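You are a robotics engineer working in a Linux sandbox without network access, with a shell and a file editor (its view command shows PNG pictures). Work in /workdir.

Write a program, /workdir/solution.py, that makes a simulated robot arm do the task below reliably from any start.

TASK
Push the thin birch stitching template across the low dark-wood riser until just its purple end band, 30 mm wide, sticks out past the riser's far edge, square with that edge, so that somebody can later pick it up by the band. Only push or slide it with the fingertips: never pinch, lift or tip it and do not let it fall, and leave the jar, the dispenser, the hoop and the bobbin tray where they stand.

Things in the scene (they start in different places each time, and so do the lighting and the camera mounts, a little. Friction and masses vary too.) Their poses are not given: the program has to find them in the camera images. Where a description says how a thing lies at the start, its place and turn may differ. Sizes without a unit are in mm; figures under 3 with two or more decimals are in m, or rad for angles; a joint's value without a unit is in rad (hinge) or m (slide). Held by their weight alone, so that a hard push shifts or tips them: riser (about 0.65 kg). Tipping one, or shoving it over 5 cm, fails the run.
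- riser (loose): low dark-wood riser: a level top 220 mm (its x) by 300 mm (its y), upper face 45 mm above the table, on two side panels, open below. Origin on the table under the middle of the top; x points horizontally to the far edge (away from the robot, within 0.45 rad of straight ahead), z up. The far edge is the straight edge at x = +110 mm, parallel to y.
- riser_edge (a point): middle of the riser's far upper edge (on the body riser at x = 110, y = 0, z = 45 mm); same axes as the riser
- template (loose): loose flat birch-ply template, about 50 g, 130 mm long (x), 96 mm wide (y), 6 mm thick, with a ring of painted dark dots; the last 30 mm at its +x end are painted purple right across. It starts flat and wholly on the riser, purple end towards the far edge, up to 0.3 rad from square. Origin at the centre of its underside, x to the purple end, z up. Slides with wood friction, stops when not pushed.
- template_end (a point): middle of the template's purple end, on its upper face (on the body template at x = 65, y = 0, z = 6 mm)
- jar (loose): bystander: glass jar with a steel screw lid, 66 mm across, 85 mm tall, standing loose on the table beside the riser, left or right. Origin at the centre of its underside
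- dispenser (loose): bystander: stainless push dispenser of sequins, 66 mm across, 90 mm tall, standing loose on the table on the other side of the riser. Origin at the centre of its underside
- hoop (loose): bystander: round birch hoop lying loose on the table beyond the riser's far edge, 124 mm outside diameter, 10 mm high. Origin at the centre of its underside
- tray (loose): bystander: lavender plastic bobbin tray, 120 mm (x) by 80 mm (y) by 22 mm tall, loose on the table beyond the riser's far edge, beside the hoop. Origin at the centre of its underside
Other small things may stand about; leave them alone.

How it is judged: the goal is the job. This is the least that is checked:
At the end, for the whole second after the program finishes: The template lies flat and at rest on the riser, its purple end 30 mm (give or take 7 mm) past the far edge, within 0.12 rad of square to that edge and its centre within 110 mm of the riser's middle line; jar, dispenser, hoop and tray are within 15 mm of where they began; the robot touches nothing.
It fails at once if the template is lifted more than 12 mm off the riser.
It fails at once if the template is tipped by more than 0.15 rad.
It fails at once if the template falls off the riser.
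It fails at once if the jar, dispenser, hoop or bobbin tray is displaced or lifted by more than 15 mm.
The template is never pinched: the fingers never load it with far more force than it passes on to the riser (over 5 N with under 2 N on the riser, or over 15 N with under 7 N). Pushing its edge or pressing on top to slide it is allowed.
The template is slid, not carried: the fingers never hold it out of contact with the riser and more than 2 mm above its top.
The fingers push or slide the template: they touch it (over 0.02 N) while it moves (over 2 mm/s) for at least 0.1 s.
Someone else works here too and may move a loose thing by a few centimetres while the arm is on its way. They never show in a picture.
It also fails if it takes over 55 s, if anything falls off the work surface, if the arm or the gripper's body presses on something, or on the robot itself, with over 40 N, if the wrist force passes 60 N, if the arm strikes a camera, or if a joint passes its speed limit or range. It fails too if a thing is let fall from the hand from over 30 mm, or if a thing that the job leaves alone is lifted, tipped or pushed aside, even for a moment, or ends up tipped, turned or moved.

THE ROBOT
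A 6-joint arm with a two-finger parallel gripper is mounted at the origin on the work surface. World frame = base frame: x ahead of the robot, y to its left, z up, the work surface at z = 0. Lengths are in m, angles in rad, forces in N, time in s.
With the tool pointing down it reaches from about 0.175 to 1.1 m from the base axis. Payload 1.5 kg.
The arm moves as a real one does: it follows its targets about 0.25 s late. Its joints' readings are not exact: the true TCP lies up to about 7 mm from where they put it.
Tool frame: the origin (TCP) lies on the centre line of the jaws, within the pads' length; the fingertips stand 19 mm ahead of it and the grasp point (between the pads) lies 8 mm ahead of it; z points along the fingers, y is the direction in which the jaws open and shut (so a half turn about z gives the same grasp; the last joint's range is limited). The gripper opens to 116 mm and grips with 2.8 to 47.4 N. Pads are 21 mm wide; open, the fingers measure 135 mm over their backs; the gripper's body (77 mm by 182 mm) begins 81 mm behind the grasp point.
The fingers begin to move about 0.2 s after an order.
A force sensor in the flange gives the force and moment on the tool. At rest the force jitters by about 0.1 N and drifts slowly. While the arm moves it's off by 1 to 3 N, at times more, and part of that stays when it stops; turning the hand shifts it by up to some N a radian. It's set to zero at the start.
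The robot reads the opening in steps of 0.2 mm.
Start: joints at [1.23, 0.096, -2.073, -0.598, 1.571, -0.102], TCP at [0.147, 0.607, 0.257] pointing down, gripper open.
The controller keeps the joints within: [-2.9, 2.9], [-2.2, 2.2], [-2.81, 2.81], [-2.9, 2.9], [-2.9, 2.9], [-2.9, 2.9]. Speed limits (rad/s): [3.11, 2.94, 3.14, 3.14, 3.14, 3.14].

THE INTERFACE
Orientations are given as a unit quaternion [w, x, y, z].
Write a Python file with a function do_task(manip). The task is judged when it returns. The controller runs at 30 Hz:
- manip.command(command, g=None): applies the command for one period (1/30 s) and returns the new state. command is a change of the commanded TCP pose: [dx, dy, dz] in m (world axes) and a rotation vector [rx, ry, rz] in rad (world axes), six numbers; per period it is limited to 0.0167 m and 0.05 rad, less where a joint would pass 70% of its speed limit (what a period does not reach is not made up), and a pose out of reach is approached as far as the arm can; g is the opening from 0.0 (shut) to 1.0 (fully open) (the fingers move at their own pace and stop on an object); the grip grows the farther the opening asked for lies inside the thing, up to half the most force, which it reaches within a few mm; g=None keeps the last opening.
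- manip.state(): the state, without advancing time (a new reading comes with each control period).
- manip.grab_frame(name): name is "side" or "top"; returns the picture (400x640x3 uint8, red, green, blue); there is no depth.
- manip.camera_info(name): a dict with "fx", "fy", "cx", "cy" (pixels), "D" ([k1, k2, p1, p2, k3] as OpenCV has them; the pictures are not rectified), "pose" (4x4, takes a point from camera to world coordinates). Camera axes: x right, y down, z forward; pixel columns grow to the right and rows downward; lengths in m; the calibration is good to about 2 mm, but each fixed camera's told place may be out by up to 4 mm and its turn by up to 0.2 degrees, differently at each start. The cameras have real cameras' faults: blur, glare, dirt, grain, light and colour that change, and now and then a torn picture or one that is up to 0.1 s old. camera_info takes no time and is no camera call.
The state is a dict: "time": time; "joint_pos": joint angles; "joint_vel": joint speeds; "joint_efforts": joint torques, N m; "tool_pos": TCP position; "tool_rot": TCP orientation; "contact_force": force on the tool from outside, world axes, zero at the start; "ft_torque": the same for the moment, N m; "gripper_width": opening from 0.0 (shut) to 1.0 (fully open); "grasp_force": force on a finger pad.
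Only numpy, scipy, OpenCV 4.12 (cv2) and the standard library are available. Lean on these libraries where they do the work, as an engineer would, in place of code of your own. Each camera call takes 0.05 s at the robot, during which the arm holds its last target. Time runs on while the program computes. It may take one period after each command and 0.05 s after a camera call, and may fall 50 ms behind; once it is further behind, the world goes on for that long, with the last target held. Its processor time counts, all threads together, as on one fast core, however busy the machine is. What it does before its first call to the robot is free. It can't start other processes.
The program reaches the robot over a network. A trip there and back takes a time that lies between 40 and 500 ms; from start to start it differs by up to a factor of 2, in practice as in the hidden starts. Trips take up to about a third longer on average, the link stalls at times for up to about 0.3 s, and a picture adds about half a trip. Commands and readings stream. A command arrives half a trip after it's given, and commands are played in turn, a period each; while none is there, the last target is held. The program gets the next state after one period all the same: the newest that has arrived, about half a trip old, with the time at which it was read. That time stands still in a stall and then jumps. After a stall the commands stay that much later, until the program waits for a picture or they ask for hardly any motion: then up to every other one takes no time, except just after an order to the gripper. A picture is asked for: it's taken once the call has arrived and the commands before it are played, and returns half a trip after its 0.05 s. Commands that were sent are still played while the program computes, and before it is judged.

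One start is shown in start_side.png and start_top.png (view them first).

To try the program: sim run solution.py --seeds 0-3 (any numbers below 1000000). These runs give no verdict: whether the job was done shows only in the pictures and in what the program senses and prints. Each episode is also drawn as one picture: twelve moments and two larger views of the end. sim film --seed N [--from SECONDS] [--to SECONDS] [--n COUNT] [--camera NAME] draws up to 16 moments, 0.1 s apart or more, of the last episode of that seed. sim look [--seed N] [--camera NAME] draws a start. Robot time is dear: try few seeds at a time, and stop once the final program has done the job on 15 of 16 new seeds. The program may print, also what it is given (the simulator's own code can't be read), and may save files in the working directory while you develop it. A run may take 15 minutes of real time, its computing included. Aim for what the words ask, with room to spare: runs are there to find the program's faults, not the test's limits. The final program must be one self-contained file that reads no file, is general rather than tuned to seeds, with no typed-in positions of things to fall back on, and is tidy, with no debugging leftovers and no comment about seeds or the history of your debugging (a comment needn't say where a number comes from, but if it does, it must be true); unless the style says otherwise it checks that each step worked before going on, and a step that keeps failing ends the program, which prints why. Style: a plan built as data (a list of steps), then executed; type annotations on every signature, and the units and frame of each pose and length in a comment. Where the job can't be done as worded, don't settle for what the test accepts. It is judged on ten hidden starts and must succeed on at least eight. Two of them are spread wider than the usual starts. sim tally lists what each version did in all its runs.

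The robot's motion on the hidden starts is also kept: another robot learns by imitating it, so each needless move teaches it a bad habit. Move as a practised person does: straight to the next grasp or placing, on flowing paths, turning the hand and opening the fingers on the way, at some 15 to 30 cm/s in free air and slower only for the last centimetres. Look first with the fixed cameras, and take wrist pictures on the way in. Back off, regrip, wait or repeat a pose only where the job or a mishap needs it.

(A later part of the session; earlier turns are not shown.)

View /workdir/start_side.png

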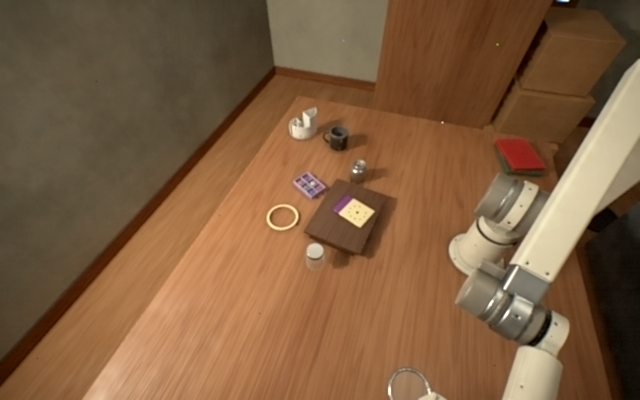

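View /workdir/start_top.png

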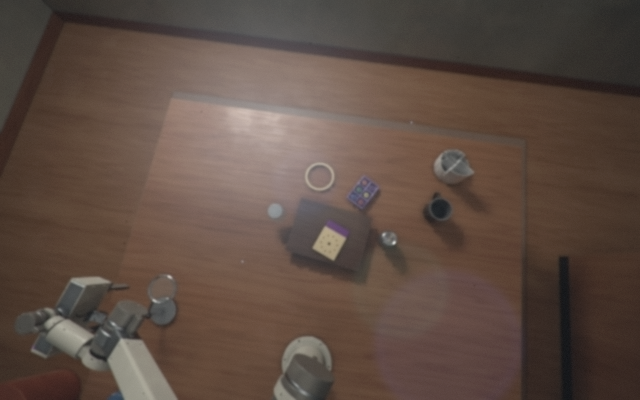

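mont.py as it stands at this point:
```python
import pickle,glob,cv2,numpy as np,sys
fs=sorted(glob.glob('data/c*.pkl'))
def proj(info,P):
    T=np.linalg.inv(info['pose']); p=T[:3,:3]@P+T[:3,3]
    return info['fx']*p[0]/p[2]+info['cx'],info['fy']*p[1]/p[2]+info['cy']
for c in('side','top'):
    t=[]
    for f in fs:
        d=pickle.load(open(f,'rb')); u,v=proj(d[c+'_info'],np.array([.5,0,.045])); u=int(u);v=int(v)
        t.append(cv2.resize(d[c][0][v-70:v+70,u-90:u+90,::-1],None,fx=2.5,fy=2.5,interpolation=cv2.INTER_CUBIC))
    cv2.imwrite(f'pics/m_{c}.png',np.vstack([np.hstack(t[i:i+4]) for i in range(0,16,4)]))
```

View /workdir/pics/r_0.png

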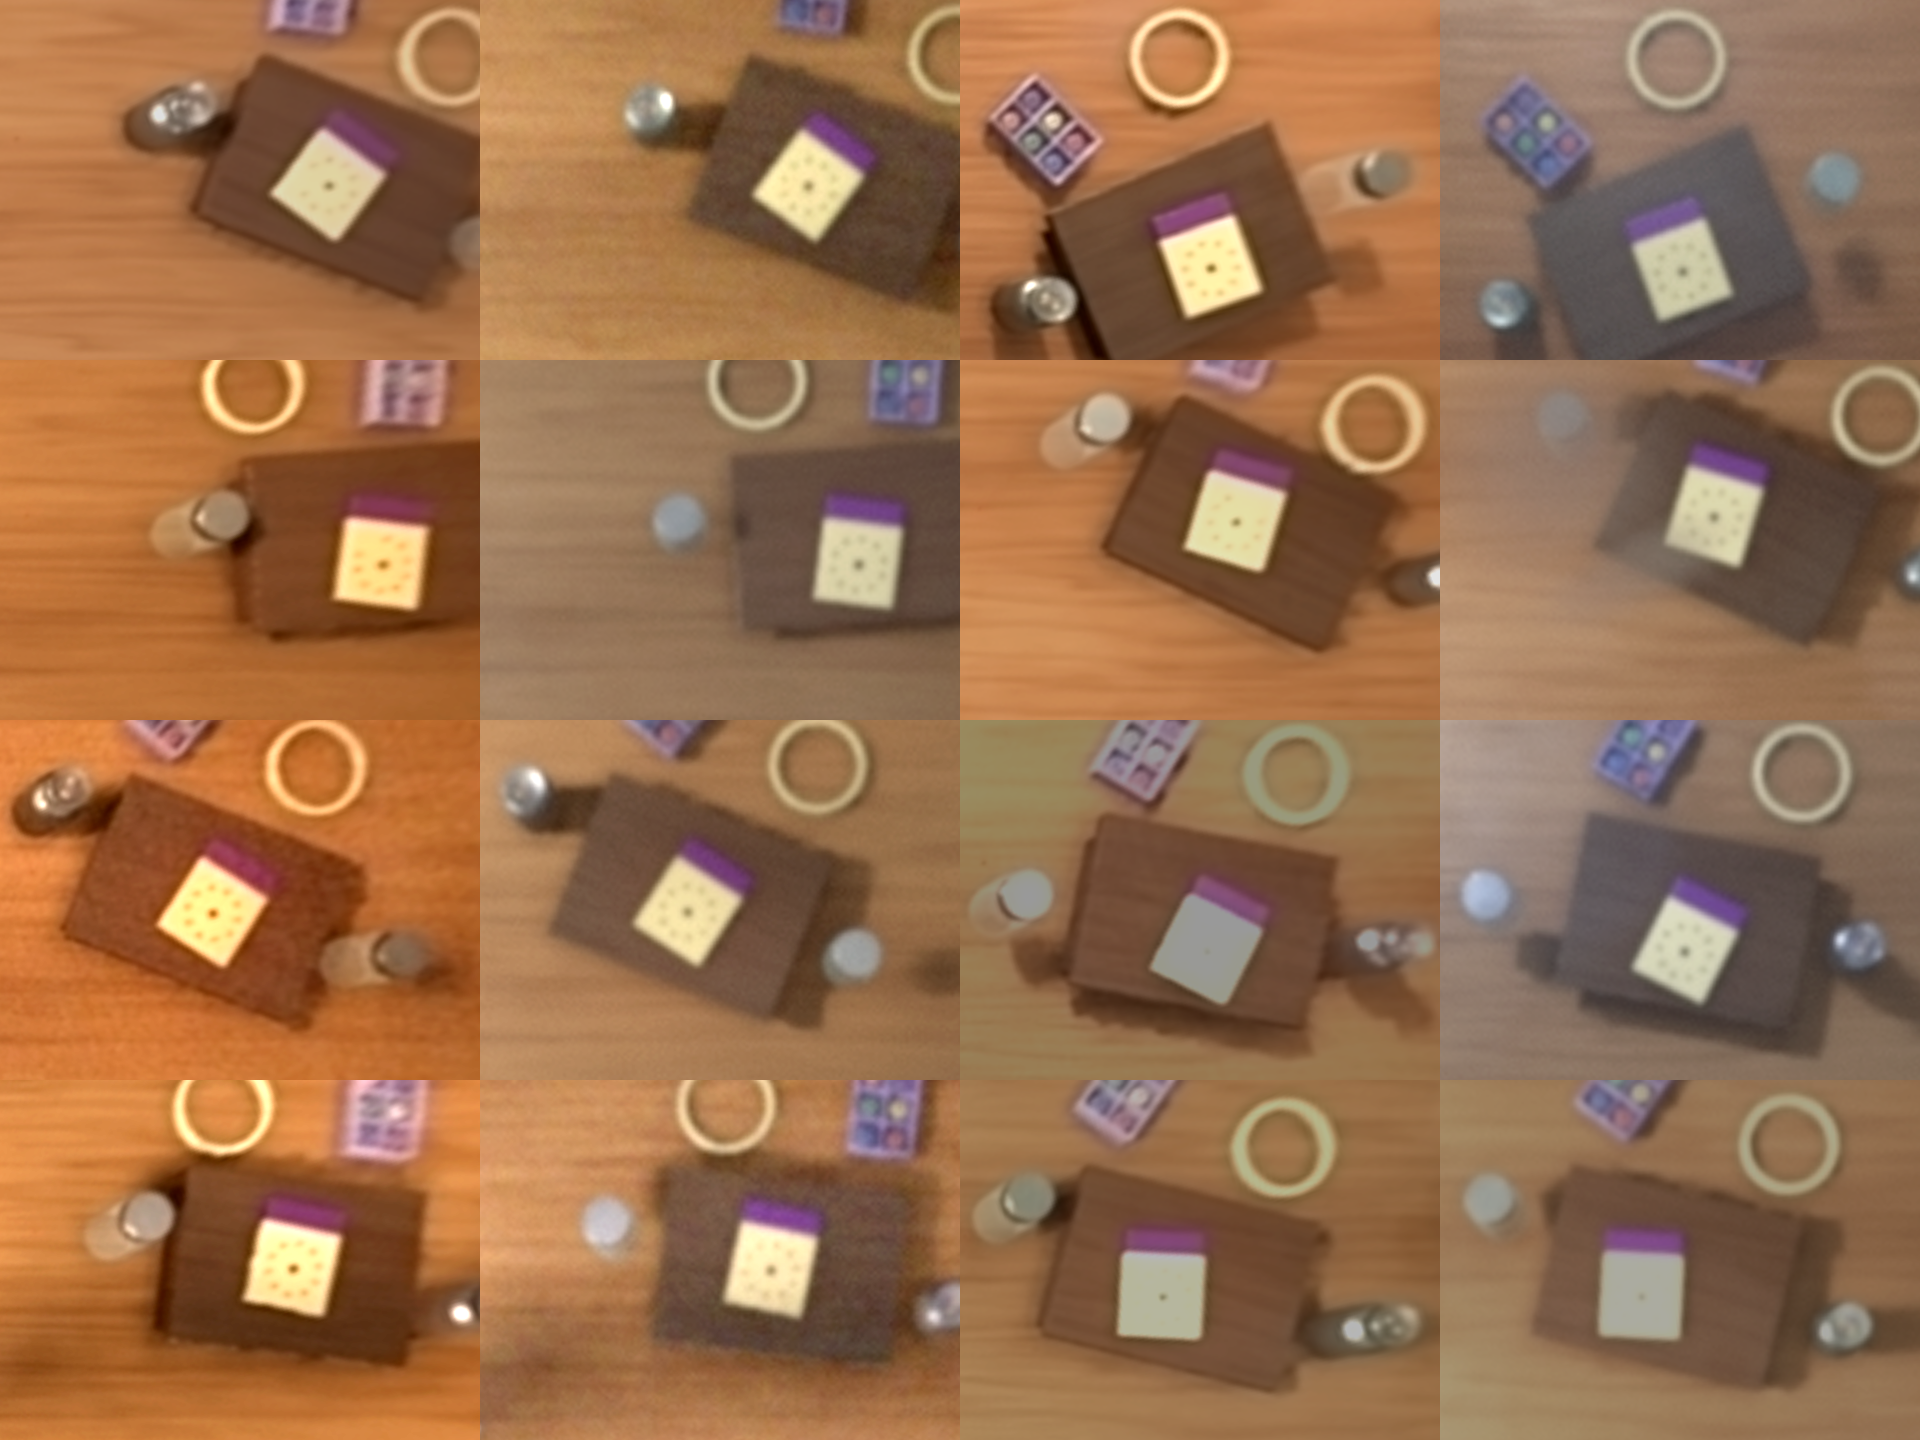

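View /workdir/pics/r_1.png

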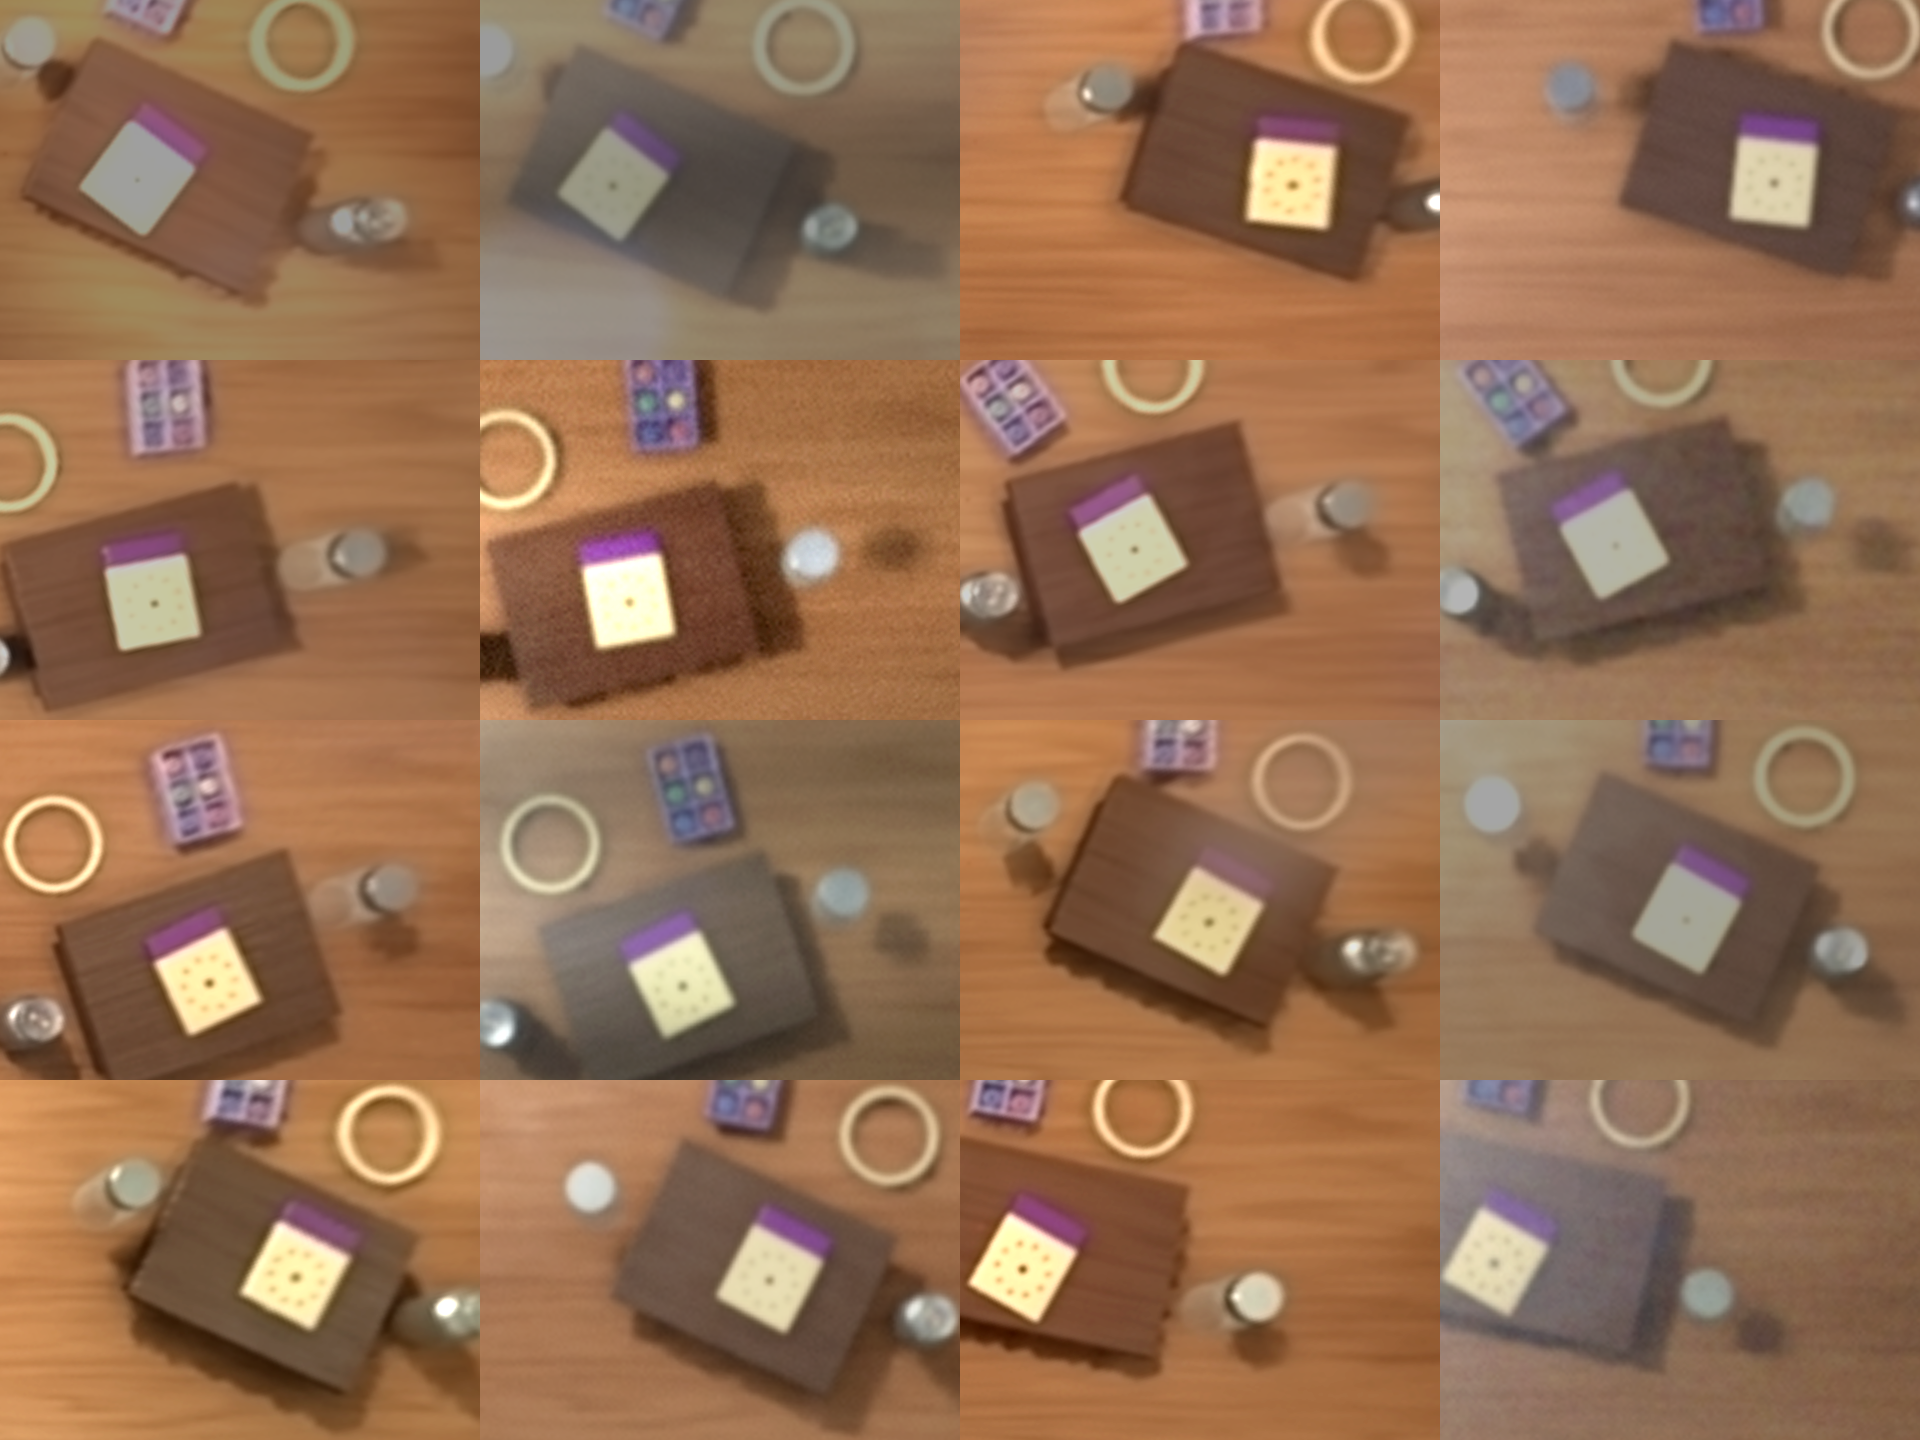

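```bash
cd /workdir; cat > vis.py <<'E'
from __future__ import annotations
from dataclasses import dataclass
import cv2
import numpy as np
from scipy.ndimage import gaussian_filter1d
from scipy.optimize import least_squares
cv2.setNumThreads(1)
Array=np.ndarray
RISER_HALF=np.array([.110,.150]); RISER_TOP=.045
HALF=np.array([.065,.048]); THICK=.006; BAND=.030; FACE=RISER_TOP+THICK

def rot(a):
    return np.array([[np.cos(a),-np.sin(a)],[np.sin(a),np.cos(a)]])
def place(pose,pts):
    return pts@rot(pose[2]).T+pose[:2]
def relative(base,pose):
    return np.r_[(pose[:2]-base[:2])@rot(base[2]),pose[2]-base[2]]

class View:
    def __init__(self,image,info):
        self.image=image.astype(np.float32); self.info=info; self.eye=np.array(info['pose'])[:3,3]
    def sample(self,xy,z):
        pose=np.array(self.info['pose']); i=self.info
        pts=np.concatenate([xy,np.broadcast_to(z,xy.shape[:-1])[...,None]],-1)
        p=(pts-self.eye)@pose[:3,:3]
        x,y=p[...,0]/p[...,2],p[...,1]/p[...,2]
        u=(i['fx']*x+i['cx']).astype('f4'); v=(i['fy']*y+i['cy']).astype('f4')
        return cv2.remap(self.image,u,v,cv2.INTER_CUBIC,borderMode=cv2.BORDER_REPLICATE).clip(0,255)
def grid(half,step):
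    n=np.round(np.asarray(half)/step).astype(int)
    return np.stack(np.meshgrid(np.arange(-n[0],n[0]+1)*step,np.arange(-n[1],n[1]+1)*step,indexing='ij'),-1)
def tones(rgb):
    l=np.log(rgb+15)
    return np.stack([l[...,1],l[...,2]+.3*l[...,0]-1.3*l[...,1]],-1)

def spot_template(view,centre,half,yaws):
    step=.005
    g=grid(half,step)+centre
    im=tones(view.sample(g,FACE))
    k=grid([.085,.085],step); best=(-1,None)
    for yaw in yaws:
        q=k@rot(yaw)
        ins=lambda d:np.clip(d/step+.5,0,1)
        body=ins(HALF[0]-abs(q[...,0]))*ins(HALF[1]-abs(q[...,1]))
        band=body*ins(q[...,0]-HALF[0]+BAND)
        s=cv2.matchTemplate(im[...,0].copy(),(body-band).astype('f4'),cv2.TM_CCOEFF_NORMED).clip(0)*cv2.matchTemplate(im[...,1].copy(),band.astype('f4'),cv2.TM_CCOEFF_NORMED).clip(0)
        i,j=np.unravel_index(s.argmax(),s.shape); m=len(k)//2
        if s[i,j]>best[0]: best=(s[i,j],np.r_[g[i+m,j+m],yaw])
    return best

def probes(a,b,n):
    a,b=np.array(a),np.array(b); t=(b-a)/np.linalg.norm(b-a)
    return a+np.outer((np.arange(n)+.5)/n,b-a),np.tile([t[1],-t[0]],(n,1))
def profiles(view,pose,pts,nrm,z,reach,width):
    s=np.arange(-reach,reach+1e-6,.001); tang=nrm[:,::-1]*[-1,1]
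    w=np.linspace(-.4,.4,5)*width
    q=pts[:,None,None]+nrm[:,None,None]*s[None,None,:,None]+tang[:,None,None]*w[None,:,None,None]
    n=len(pts)
    rgb=view.sample(place(pose,q.reshape(n*5,len(s),2)),np.repeat(z,5)[:,None])
    return s,rgb.reshape(n,5,len(s),3).mean(1)
def peaks(s,r,window):
    ok=np.flatnonzero(abs(s)<=window); i=ok[r[:,ok].argmax(1)]; n=np.arange(len(r))
    a,b,c=r[n,i-1],r[n,i],r[n,i+1]
    good=(b>=a)&(b>=c)
    return s[i]+.001*np.clip(.5*(a-c)/np.minimum(a-2*b+c,-1e-9),-1,1),b*good

def fit_template(view,pose):
    hx,hy=HALF; bx=hx-BAND; m=.006
    E=[((-hx+m,-hy),(bx-m,-hy),8,0),((bx,-hy+m),(bx,hy-m),8,0),((bx-m,hy),(-hx+m,hy),8,0),((-hx,hy-m),(-hx,-hy+m),8,0),((hx,-hy+m),(hx,hy-m),6,1)]
    P=[probes(a,b,n) for a,b,n,_ in E]
    pts=np.vstack([p[0] for p in P]); nrm=np.vstack([p[1] for p in P]); kind=np.concatenate([[e[3]]*e[2] for e in E]); edge=np.concatenate([[i]*e[2] for i,e in enumerate(E)])
    for window in(.010,.006,.004):
        facing=((view.eye[:2]-place(pose,pts))*(nrm@rot(pose[2]).T)).sum(1)>0
        z=np.where(facing&(edge!=1),FACE-THICK/2,FACE)
        s,rgb=profiles(view,pose,pts,nrm,z,window+.006,.011)
        f=np.where(kind[:,None]==0,rgb[...,1],rgb[...,2]-rgb[...,1])
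        off,st=peaks(s,-gaussian_filter1d(f,1.5,axis=1,order=1),window)
        ref=np.where(kind==0,np.percentile(st[kind==0],75),np.percentile(st[kind==1],75))
        w=(st>.4*ref)*np.where(kind==0,1,.6)
        J=np.c_[nrm,(pts[:,0]*nrm[:,1]-pts[:,1]*nrm[:,0])/.05,kind==0]
        r=least_squares(lambda x:np.r_[w*(J@x-off*1e3),.5*x[3]],np.zeros(4),jac=lambda x:np.vstack([w[:,None]*J,[0,0,0,.5]]),loss='cauchy',f_scale=1.)
        x=r.x*1e-3
        pose=np.r_[place(pose,x[:2]),pose[2]+x[2]/.05]
    res=(off-J@x)*1e3
    return pose,dict(grow=x[3]*1e3,inl=[int(((abs(res)<2)&(w>0))[edge==i].sum()) for i in range(5)],res=[round(float(np.median(res[edge==i])),1) for i in range(5)])

def edge_map(d):
    return d
def spot_riser(views,shifts,tp,yaws):
    step=.0025; half=np.array([.20,.29]); g=grid(half,step); n=np.round(RISER_HALF/step).astype(int)
    ims=[np.log(v.sample(place(tp,grid([.26,.33],step))+sh,RISER_TOP)+15) for v,sh in zip(views,shifts)]
    best=(-1e9,None)
    for yaw in yaws:
        R=rot(yaw-tp[2]); q=((g@R.T)/step+(np.array(ims[0].shape[:2])-1)/2).astype('f4')
        tot=0
        for im in ims:
            r=cv2.remap(im,q[...,1],q[...,0],cv2.INTER_LINEAR,borderMode=cv2.BORDER_REPLICATE)
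            sc=[]
            for ax in(0,1):
                d=cv2.Sobel(cv2.blur(r,(9,1) if ax==0 else (1,9)),cv2.CV_32F,ax,1-ax)/8
                mag=cv2.sqrt(cv2.transform(d*d,np.ones((1,3),'f4')))
                e=mag/(mag+.05)
                sg=d[...,0]>0
                k=(2*n[1],1) if ax==0 else (1,2*n[0])
                sc.append((cv2.blur(e*np.where(sg,1,.7).astype('f4'),k),cv2.blur(e*np.where(sg,.7,1).astype('f4'),k)))
            a,b=n
            tot=tot+sc[0][0][2*a:,b:-b]+sc[0][1][:-2*a,b:-b]+sc[1][0][a:-a,2*b:]+sc[1][1][a:-a,:-2*b]
        i,j=np.unravel_index(tot.argmax(),tot.shape)
        if tot[i,j]>best[0]: best=(tot[i,j],np.r_[tp[:2]+rot(yaw)@g[i+a,j+b],yaw])
    return best

def fit_riser(views,shifts,pose):
    hx,hy=RISER_HALF; m=.008
    E=[((hx,-hy+m),(hx,hy-m),12),((hx-m,hy),(-hx+m,hy),8),((-hx,hy-m),(-hx,-hy+m),12),((-hx+m,-hy),(hx-m,-hy),8)]
    P=[probes(*e) for e in E]
    pts=np.vstack([p[0] for p in P]); nrm=np.vstack([p[1] for p in P]); edge=np.concatenate([[i]*e[2] for i,e in enumerate(E)])
    J=np.c_[nrm,(pts[:,0]*nrm[:,1]-pts[:,1]*nrm[:,0])/.1]
    for window in(.008,.006):
        O=[];W=[]
        for v,sh in zip(views,shifts):
            s,rgb=profiles(v,pose+np.r_[sh,0],pts,nrm,np.full(len(pts),RISER_TOP),window+.006,.024)
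            d=gaussian_filter1d(rgb,1.5,axis=1,order=1)
            off,st=peaks(s,np.linalg.norm(d,axis=2),window)
            O.append(off);W.append(np.clip(st/np.percentile(st,75),0,1))
        off=np.concatenate(O);w=np.concatenate(W);JJ=np.vstack([J]*len(views))
        x=least_squares(lambda x:w*(JJ@x-off*1e3),np.zeros(3),jac=lambda x:w[:,None]*JJ,loss='cauchy',f_scale=1.).x*1e-3
        pose=np.r_[place(pose,x[:2]),pose[2]+x[2]/.1]
    res=((off-JJ@x)*1e3).reshape(len(views),-1)
    return pose,[[(round(float(np.median(r[edge==i])),1)) for i in range(4)] for r in res]
E
cat > tv.py <<'E'
import pickle,glob,time
from vis import *
np.set_printoptions(precision=3,suppress=True,linewidth=200)
tiles=[]
for f in sorted(glob.glob('data/c*.pkl')):
    d=pickle.load(open(f,'rb'))
    for k in range(2):
        V=[View(d[c][k],d[c+'_info']) for c in('side','top')]
        t0=time.time(); T=[]
        for v in V:
            s,p=spot_template(v,np.array([.6,0]),[.42,.55],np.arange(-1,1.01,.125))
            p,i=fit_template(v,p); T.append(p)
            if k==0: print('   ',round(s,2),p,round(i['grow'],1),i['inl'],i['res'])
        t1=time.time()
        tp=np.mean(T,0); sh=[t[:2]-tp[:2] for t in T]
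        s,r0=spot_riser(V,sh,tp,tp[2]+np.arange(-.45,.451,.03))
        t2=time.time()
        r,res=fit_riser(V,sh,r0)
        print(f[5:8],'dcam',(T[0]-T[1])*1e3,'riser',round(s,2),r,(r-r0)*1e3,'rel',relative(r,tp)*1e3,res,'t %.2f %.2f %.2f'%(t1-t0,t2-t1,time.time()-t2))
    for v,s_ in zip(V,sh):
        g=grid([.15,.19],.001)[::-1,::-1]
        im=v.sample(place(r+np.r_[s_,0],g),RISER_TOP); im=np.clip(im/np.median(im)*90,0,255).astype('u1')[...,::-1].copy()
        for x in(40,260):
            for y in range(40,341,50): im[x,y-4:y+5]=(0,255,0)
        for y in(40,340):
            for x in range(40,261,55): im[x-4:x+5,y]=(0,255,0)
        tiles.append(im)
for k in range(2): cv2.imwrite(f'pics/f{k}.png',np.vstack([np.hstack(tiles[i:i+4]) for i in range(16*k,16*k+16,4)]))
E
python3 tv.py
```

```text
    0.77 [ 0.581 -0.115 -0.639] 1.9 [8, 8, 8, 8, 1] [0.1, -0.2, 0.2, -0.1, 3.8]
    0.86 [ 0.58  -0.119 -0.636] 1.7 [8, 8, 8, 8, 4] [0.1, -0.1, 0.0, 0.2, 0.9]
c00 dcam [ 0.769  3.46  -2.804] riser 4.56 [ 0.577 -0.133 -0.368] [ 1.766 -1.986 -0.64 ] rel [  -2.371   16.218 -269.36 ] [[0.1, 4.8, 5.2, 0.7], [5.9, -0.3, 0.2, 0.1]] t 0.11 0.17 0.01
c00 dcam [  0.626   3.268 -10.734] riser 4.58 [ 0.577 -0.132 -0.371] [ 1.976 -1.045 -7.636] rel [  -2.335   15.257 -262.364] [[0.1, 3.8, 5.2, 1.8], [6.0, 0.7, 0.6, 0.8]] t 0.09 0.17 0.01
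    0.79 [ 0.481 -0.004  0.352] 1.0 [8, 8, 8, 8, 2] [-0.6, 0.0, -0.1, 0.2, 2.3]
    0.78 [0.477 0.003 0.349] 1.1 [8, 8, 8, 8, 5] [-0.2, 0.1, -0.1, 0.1, 0.3]
c01 dcam [ 4.46  -6.698  2.726] riser 4.41 [0.488 0.011 0.403] [ 0.771 -0.103 -7.564] rel [-13.112  -7.197 -52.436] [[-1.3, 0.2, -2.1, -1.5], [-0.0, 5.6, -1.2, 1.5]] t 0.09 0.16 0.01
c01 dcam [ 4.499 -6.758  4.533] riser 4.4 [0.488 0.011 0.401] [ 0.451 -0.096 -7.804] rel [-12.819  -7.332 -52.196] [[-0.9, 0.1, -2.7, -1.5], [0.2, 5.7, -1.2, 1.7]] t 0.08 0.15 0.01
    0.71 [ 0.56  -0.173 -0.135] 1.7 [8, 8, 8, 8, 4] [0.6, -0.7, 0.7, -0.3, 1.9]
    0.87 [ 0.561 -0.173 -0.132] 1.4 [8, 8, 8, 8, 6] [0.2, -0.1, 0.1, -0.2, 0.3]
c02 dcam [-0.404  0.071 -2.757] riser 4.03 [ 0.582 -0.168  0.074] [ 1.123  3.699 -2.616] rel [ -21.393   -3.659 -207.384] [[-0.3, 5.4, 0.6, 0.2], [0.8, -2.6, -0.2, -1.7]] t 0.09 0.15 0.01
c02 dcam [-0.488 -0.018 -5.585] riser 4.07 [ 0.582 -0.168  0.074] [ 1.382  3.42  -3.084] rel [ -21.63    -3.371 -206.916] [[-0.3, 5.5, 0.6, -0.2], [0.4, -2.1, -0.4, -1.0]] t 0.09 0.15 0.01
    0.77 [ 0.613 -0.044 -0.296] 1.7 [8, 8, 8, 8, 0] [0.3, -0.4, 0.3, -0.3, 4.8]
    0.82 [ 0.619 -0.046 -0.301] 1.2 [8, 8, 8, 8, 5] [0.1, -0.2, 0.2, -0.0, 0.8]
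c03 dcam [-6.374  2.154  4.934] riser 4.28 [ 0.599 -0.07  -0.431] [  0.916  -2.276 -12.439] rel [  5.374  29.275 132.439] [[0.5, 2.1, 4.0, -0.9], [0.4, -0.5, -0.3, -1.7]] t 0.09 0.15 0.01
c03 dcam [-6.398  2.069  3.621] riser 4.28 [ 0.599 -0.069 -0.434] [  1.219  -1.903 -15.382] rel [  5.17   28.826 135.382] [[0.4, 1.7, 4.3, -0.7], [0.5, -1.7, -0.3, -1.6]] t 0.09 0.16 0.01
    0.74 [ 0.572  0.03  -0.571] 0.9 [8, 8, 8, 8, 1] [0.2, -0.1, 0.1, -0.0, 3.3]
    0.86 [ 0.573  0.032 -0.576] 1.2 [8, 8, 8, 8, 5] [-0.1, 0.0, -0.1, 0.1, 0.9]
c04 dcam [-1.284 -2.335  5.251] riser 4.34 [ 0.578  0.038 -0.382] [ 2.193  0.353 11.744] rel [  -1.992   -8.645 -191.744] [[0.1, 1.7, 3.5, 0.5], [6.0, -1.7, -0.3, -0.6]] t 0.09 0.17 0.01
c04 dcam [-1.305 -2.239  7.856] riser 4.36 [ 0.578  0.038 -0.383] [  1.298  -2.026 -18.462] rel [  -1.776   -8.603 -191.538] [[0.3, 1.4, 3.3, 1.5], [6.1, -1.2, -0.5, -1.2]] t 0.10 0.17 0.01
    0.74 [ 0.527 -0.011 -0.464] 3.7 [8, 8, 6, 8, 2] [0.3, -0.6, 0.8, -0.2, 2.8]
    0.84 [ 0.526 -0.013 -0.47 ] 1.3 [8, 8, 8, 8, 6] [0.1, -0.1, 0.1, 0.0, 0.2]
c05 dcam [1.289 1.717 5.942] riser 4.25 [ 0.55  -0.008 -0.195] [-0.171 -1.125  1.919] rel [ -22.569   -8.82  -271.919] [[-1.9, 1.8, -0.2, -0.1], [0.4, -1.7, -1.5, -0.7]] t 0.10 0.17 0.01
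c05 dcam [1.13  1.782 8.204] riser 4.25 [ 0.55  -0.008 -0.195] [-0.108 -1.847  1.573] rel [ -22.768   -8.132 -271.573] [[-2.0, 2.6, 0.1, -0.7], [0.2, -1.1, -1.5, -0.1]] t 0.09 0.16 0.01
    0.75 [ 0.579 -0.065 -0.218] 1.5 [8, 8, 8, 8, 3] [0.2, -0.2, 0.2, -0.3, 2.3]
    0.87 [ 0.578 -0.066 -0.211] 1.4 [8, 8, 8, 8, 5] [-0.1, 0.0, 0.0, 0.1, 0.4]
c06 dcam [ 1.538  1.635 -6.409] riser 4.32 [ 0.569 -0.073 -0.116] [-1.437  1.361  8.627] rel [  9.171   8.75  -98.627] [[-0.1, 1.2, 0.6, -0.1], [-1.1, -1.5, -2.2, -0.4]] t 0.09 0.16 0.01
c06 dcam [ 1.648  1.68  -2.533] riser 4.27 [ 0.569 -0.073 -0.111] [  0.687  -1.632 -14.866] rel [   9.025    9.194 -105.134] [[-0.8, 1.5, 1.1, -0.4], [0.5, -0.8, -1.7, 0.5]] t 0.08 0.15 0.01
    0.8 [ 0.545  0.051 -0.053] 2.9 [8, 8, 8, 8, 4] [0.4, -0.6, 0.5, -0.4, 0.9]
    0.84 [ 0.546  0.048 -0.054] 3.3 [8, 8, 8, 8, 5] [-0.0, -0.1, 0.0, 0.2, 1.6]
c07 dcam [-0.42   3.135  0.814] riser 4.06 [ 0.552  0.021 -0.25 ] [ -0.029  -1.098 -16.957] rel [-13.166  25.856 196.957] [[1.2, 1.3, 2.6, 0.8], [6.2, -1.9, 0.2, -0.4]] t 0.08 0.15 0.01
c07 dcam [-0.333  3.397  2.36 ] riser 4.17 [ 0.552  0.021 -0.248] [  0.025  -1.199 -15.62 ] rel [-13.208  25.958 195.62 ] [[1.2, 1.4, 2.6, 1.0], [6.2, -0.9, 0.2, -0.3]] t 0.08 0.15 0.01
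    0.78 [ 0.589  0.123 -0.646] 3.5 [8, 8, 8, 8, 2] [0.0, -0.1, 0.0, 0.1, 2.9]
    0.8 [ 0.581  0.124 -0.642] 2.1 [8, 8, 8, 8, 5] [-0.2, 0.0, -0.2, 0.1, 0.5]
c08 dcam [ 7.673 -1.899 -3.345] riser 3.72 [ 0.59   0.087 -0.422] [ -1.333  -1.104 -17.638] rel [ -19.762   31.196 -222.362] [[-1.6, 1.7, -0.7, -1.2], [1.1, -1.0, 0.4, -0.3]] t 0.08 0.15 0.01
c08 dcam [ 7.387 -1.304 -1.971] riser 3.71 [ 0.59   0.087 -0.426] [ -0.347   1.157 -20.319] rel [ -19.862   31.177 -219.681] [[-0.4, 1.9, -0.8, -1.0], [0.8, -1.6, 0.6, -0.3]] t 0.08 0.15 0.01
    0.74 [ 0.585 -0.111 -0.111] 1.3 [8, 8, 8, 8, 3] [0.5, -0.5, 0.4, -0.2, 1.8]
    0.86 [ 0.587 -0.118 -0.112] 1.3 [8, 8, 8, 8, 4] [-0.1, -0.4, 0.1, -0.0, 1.1]
c09 dcam [-2.458  6.459  0.938] riser 4.48 [ 0.599 -0.093 -0.317] [-0.917 -3.273  4.303] rel [ -5.269 -24.082 205.697] [[-0.1, 6.3, 2.4, -2.5], [5.9, -0.4, -1.5, 1.8]] t 0.08 0.15 0.01
c09 dcam [-2.509  6.455  4.432] riser 4.54 [ 0.599 -0.092 -0.318] [-0.669 -2.331  3.697] rel [ -5.195 -25.058 206.303] [[-0.1, 6.0, 2.3, -1.3], [6.0, -1.3, -1.2, -0.1]] t 0.08 0.15 0.01
    0.83 [0.512 0.115 0.185] 2.4 [8, 8, 8, 8, 2] [0.4, -0.5, 0.4, -0.3, 2.8]
    0.86 [0.513 0.117 0.186] 1.6 [8, 8, 8, 8, 6] [0.2, -0.3, 0.1, -0.2, 0.4]
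c10 dcam [-1.569 -1.43  -1.397] riser 4.38 [0.505 0.123 0.256] [ 1.252  1.156 10.998] rel [  5.913  -8.383 -70.998] [[0.2, 2.2, 0.2, 1.6], [-0.1, -2.3, 3.9, 0.3]] t 0.09 0.16 0.01
c10 dcam [-1.683 -1.373  2.004] riser 4.37 [0.505 0.123 0.259] [ 1.378  0.985 16.037] rel [  5.794  -8.219 -76.037] [[0.1, 2.4, 0.4, 1.7], [0.1, -1.0, 1.5, -1.3]] t 0.09 0.16 0.01
    0.82 [0.577 0.095 0.504] 1.7 [8, 8, 8, 8, 4] [0.1, -0.2, 0.1, -0.1, 1.4]
    0.85 [0.583 0.089 0.5  ] 2.9 [8, 8, 8, 8, 6] [0.0, -0.2, 0.1, 0.1, 0.9]
c11 dcam [-5.592  5.689  4.204] riser 4.3 [0.586 0.064 0.251] [ -1.413  -1.309 -10.699] rel [  1.4    28.415 250.699] [[-0.5, 0.0, -3.1, -1.9], [-0.4, -2.2, -1.9, -0.6]] t 0.10 0.16 0.01
c11 dcam [-5.498  5.712  1.908] riser 4.3 [0.586 0.065 0.253] [-1.196 -0.907 -8.997] rel [  1.138  28.077 248.997] [[-0.8, -0.4, -2.8, -1.6], [-0.1, -2.4, -1.5, -0.7]] t 0.09 0.16 0.01
    0.81 [0.486 0.051 0.452] 1.1 [8, 8, 8, 8, 6] [0.2, -0.1, -0.1, -0.0, 0.5]
    0.82 [0.483 0.055 0.456] 1.3 [8, 8, 8, 8, 5] [-0.0, -0.1, -0.0, 0.0, 0.9]
c12 dcam [ 3.438 -3.968 -4.104] riser 4.23 [0.488 0.051 0.327] [-0.246  0.028 -6.959] rel [ -2.294   2.378 126.959] [[-0.3, 0.2, -1.1, -0.5], [0.6, 0.9, -0.1, 1.0]] t 0.09 0.15 0.01
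c12 dcam [ 3.519 -3.783 -3.789] riser 4.28 [0.488 0.051 0.327] [-0.149  0.038 -7.614] rel [ -2.39    2.397 127.614] [[-0.5, 0.0, -0.7, -0.3], [1.2, 0.5, 0.0, 0.5]] t 0.08 0.15 0.01
    0.64 [ 0.562 -0.015 -0.507] 0.8 [8, 8, 8, 8, 5] [0.5, -0.4, 0.6, -0.3, 0.3]
    0.86 [ 0.565 -0.015 -0.502] 3.0 [8, 8, 8, 8, 5] [-0.0, -0.1, 0.0, -0.0, 0.8]
c13 dcam [-3.138  0.121 -5.577] riser 4.17 [ 0.578  0.007 -0.41 ] [-0.086  0.741  4.422] rel [ -4.736 -25.623 -94.422] [[-1.5, 1.2, -0.2, 1.0], [-0.3, -1.9, -2.2, -0.2]] t 0.08 0.15 0.01
c13 dcam [-2.946  0.304 -9.556] riser 4.21 [ 0.578  0.007 -0.409] [0.15  0.822 5.519] rel [ -4.949 -25.786 -95.519] [[-1.8, 1.0, -0.1, 0.3], [-0.1, -1.6, -2.1, -0.5]] t 0.08 0.15 0.01
    0.76 [ 0.569 -0.071 -0.476] 1.4 [8, 8, 8, 8, 0] [0.6, -0.8, 0.5, -0.7, 3.9]
    0.87 [ 0.565 -0.068 -0.485] 1.5 [8, 8, 8, 8, 6] [0.2, -0.1, 0.1, -0.1, 0.4]
c14 dcam [ 3.918 -3.082  9.064] riser 4.35 [ 0.569 -0.043 -0.43 ] [ 1.747  2.047 -9.252] rel [  9.472 -24.995 -50.748] [[-1.1, 2.9, 0.5, 0.1], [0.3, -2.3, -1.5, -0.5]] t 0.08 0.16 0.01
c14 dcam [ 4.08  -3.152  8.895] riser 4.32 [ 0.568 -0.044 -0.429] [ 0.599  1.581 19.311] rel [  9.677 -24.376 -49.311] [[-1.1, 3.4, 0.4, -0.4], [0.3, -1.1, -1.4, -0.7]] t 0.08 0.15 0.01
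    0.83 [ 0.578  0.217 -0.513] 0.9 [8, 8, 8, 8, 6] [0.3, -0.3, 0.3, -0.2, 0.9]
    0.73 [ 0.586  0.223 -0.515] 0.8 [8, 8, 8, 8, 6] [-0.0, 0.2, -0.0, 0.1, -1.5]
c15 dcam [-7.525 -6.454  2.48 ] riser 3.83 [ 0.597  0.186 -0.209] [-0.315 -0.551  4.885] rel [ -22.159   30.714 -304.885] [[-1.2, 1.4, 0.3, 6.3], [1.0, 0.4, -1.3, 1.2]] t 0.09 0.15 0.01
c15 dcam [-7.515 -6.412 -6.552] riser 3.77 [ 0.597  0.185 -0.21 ] [-0.582 -0.755 -0.305] rel [ -22.097   30.852 -299.695] [[-1.1, 1.6, 0.3, 7.0], [2.3, 0.3, -1.0, 3.2]] t 0.08 0.15 0.01
```

View /workdir/pics/f0.png

View /workdir/pics/f1.png

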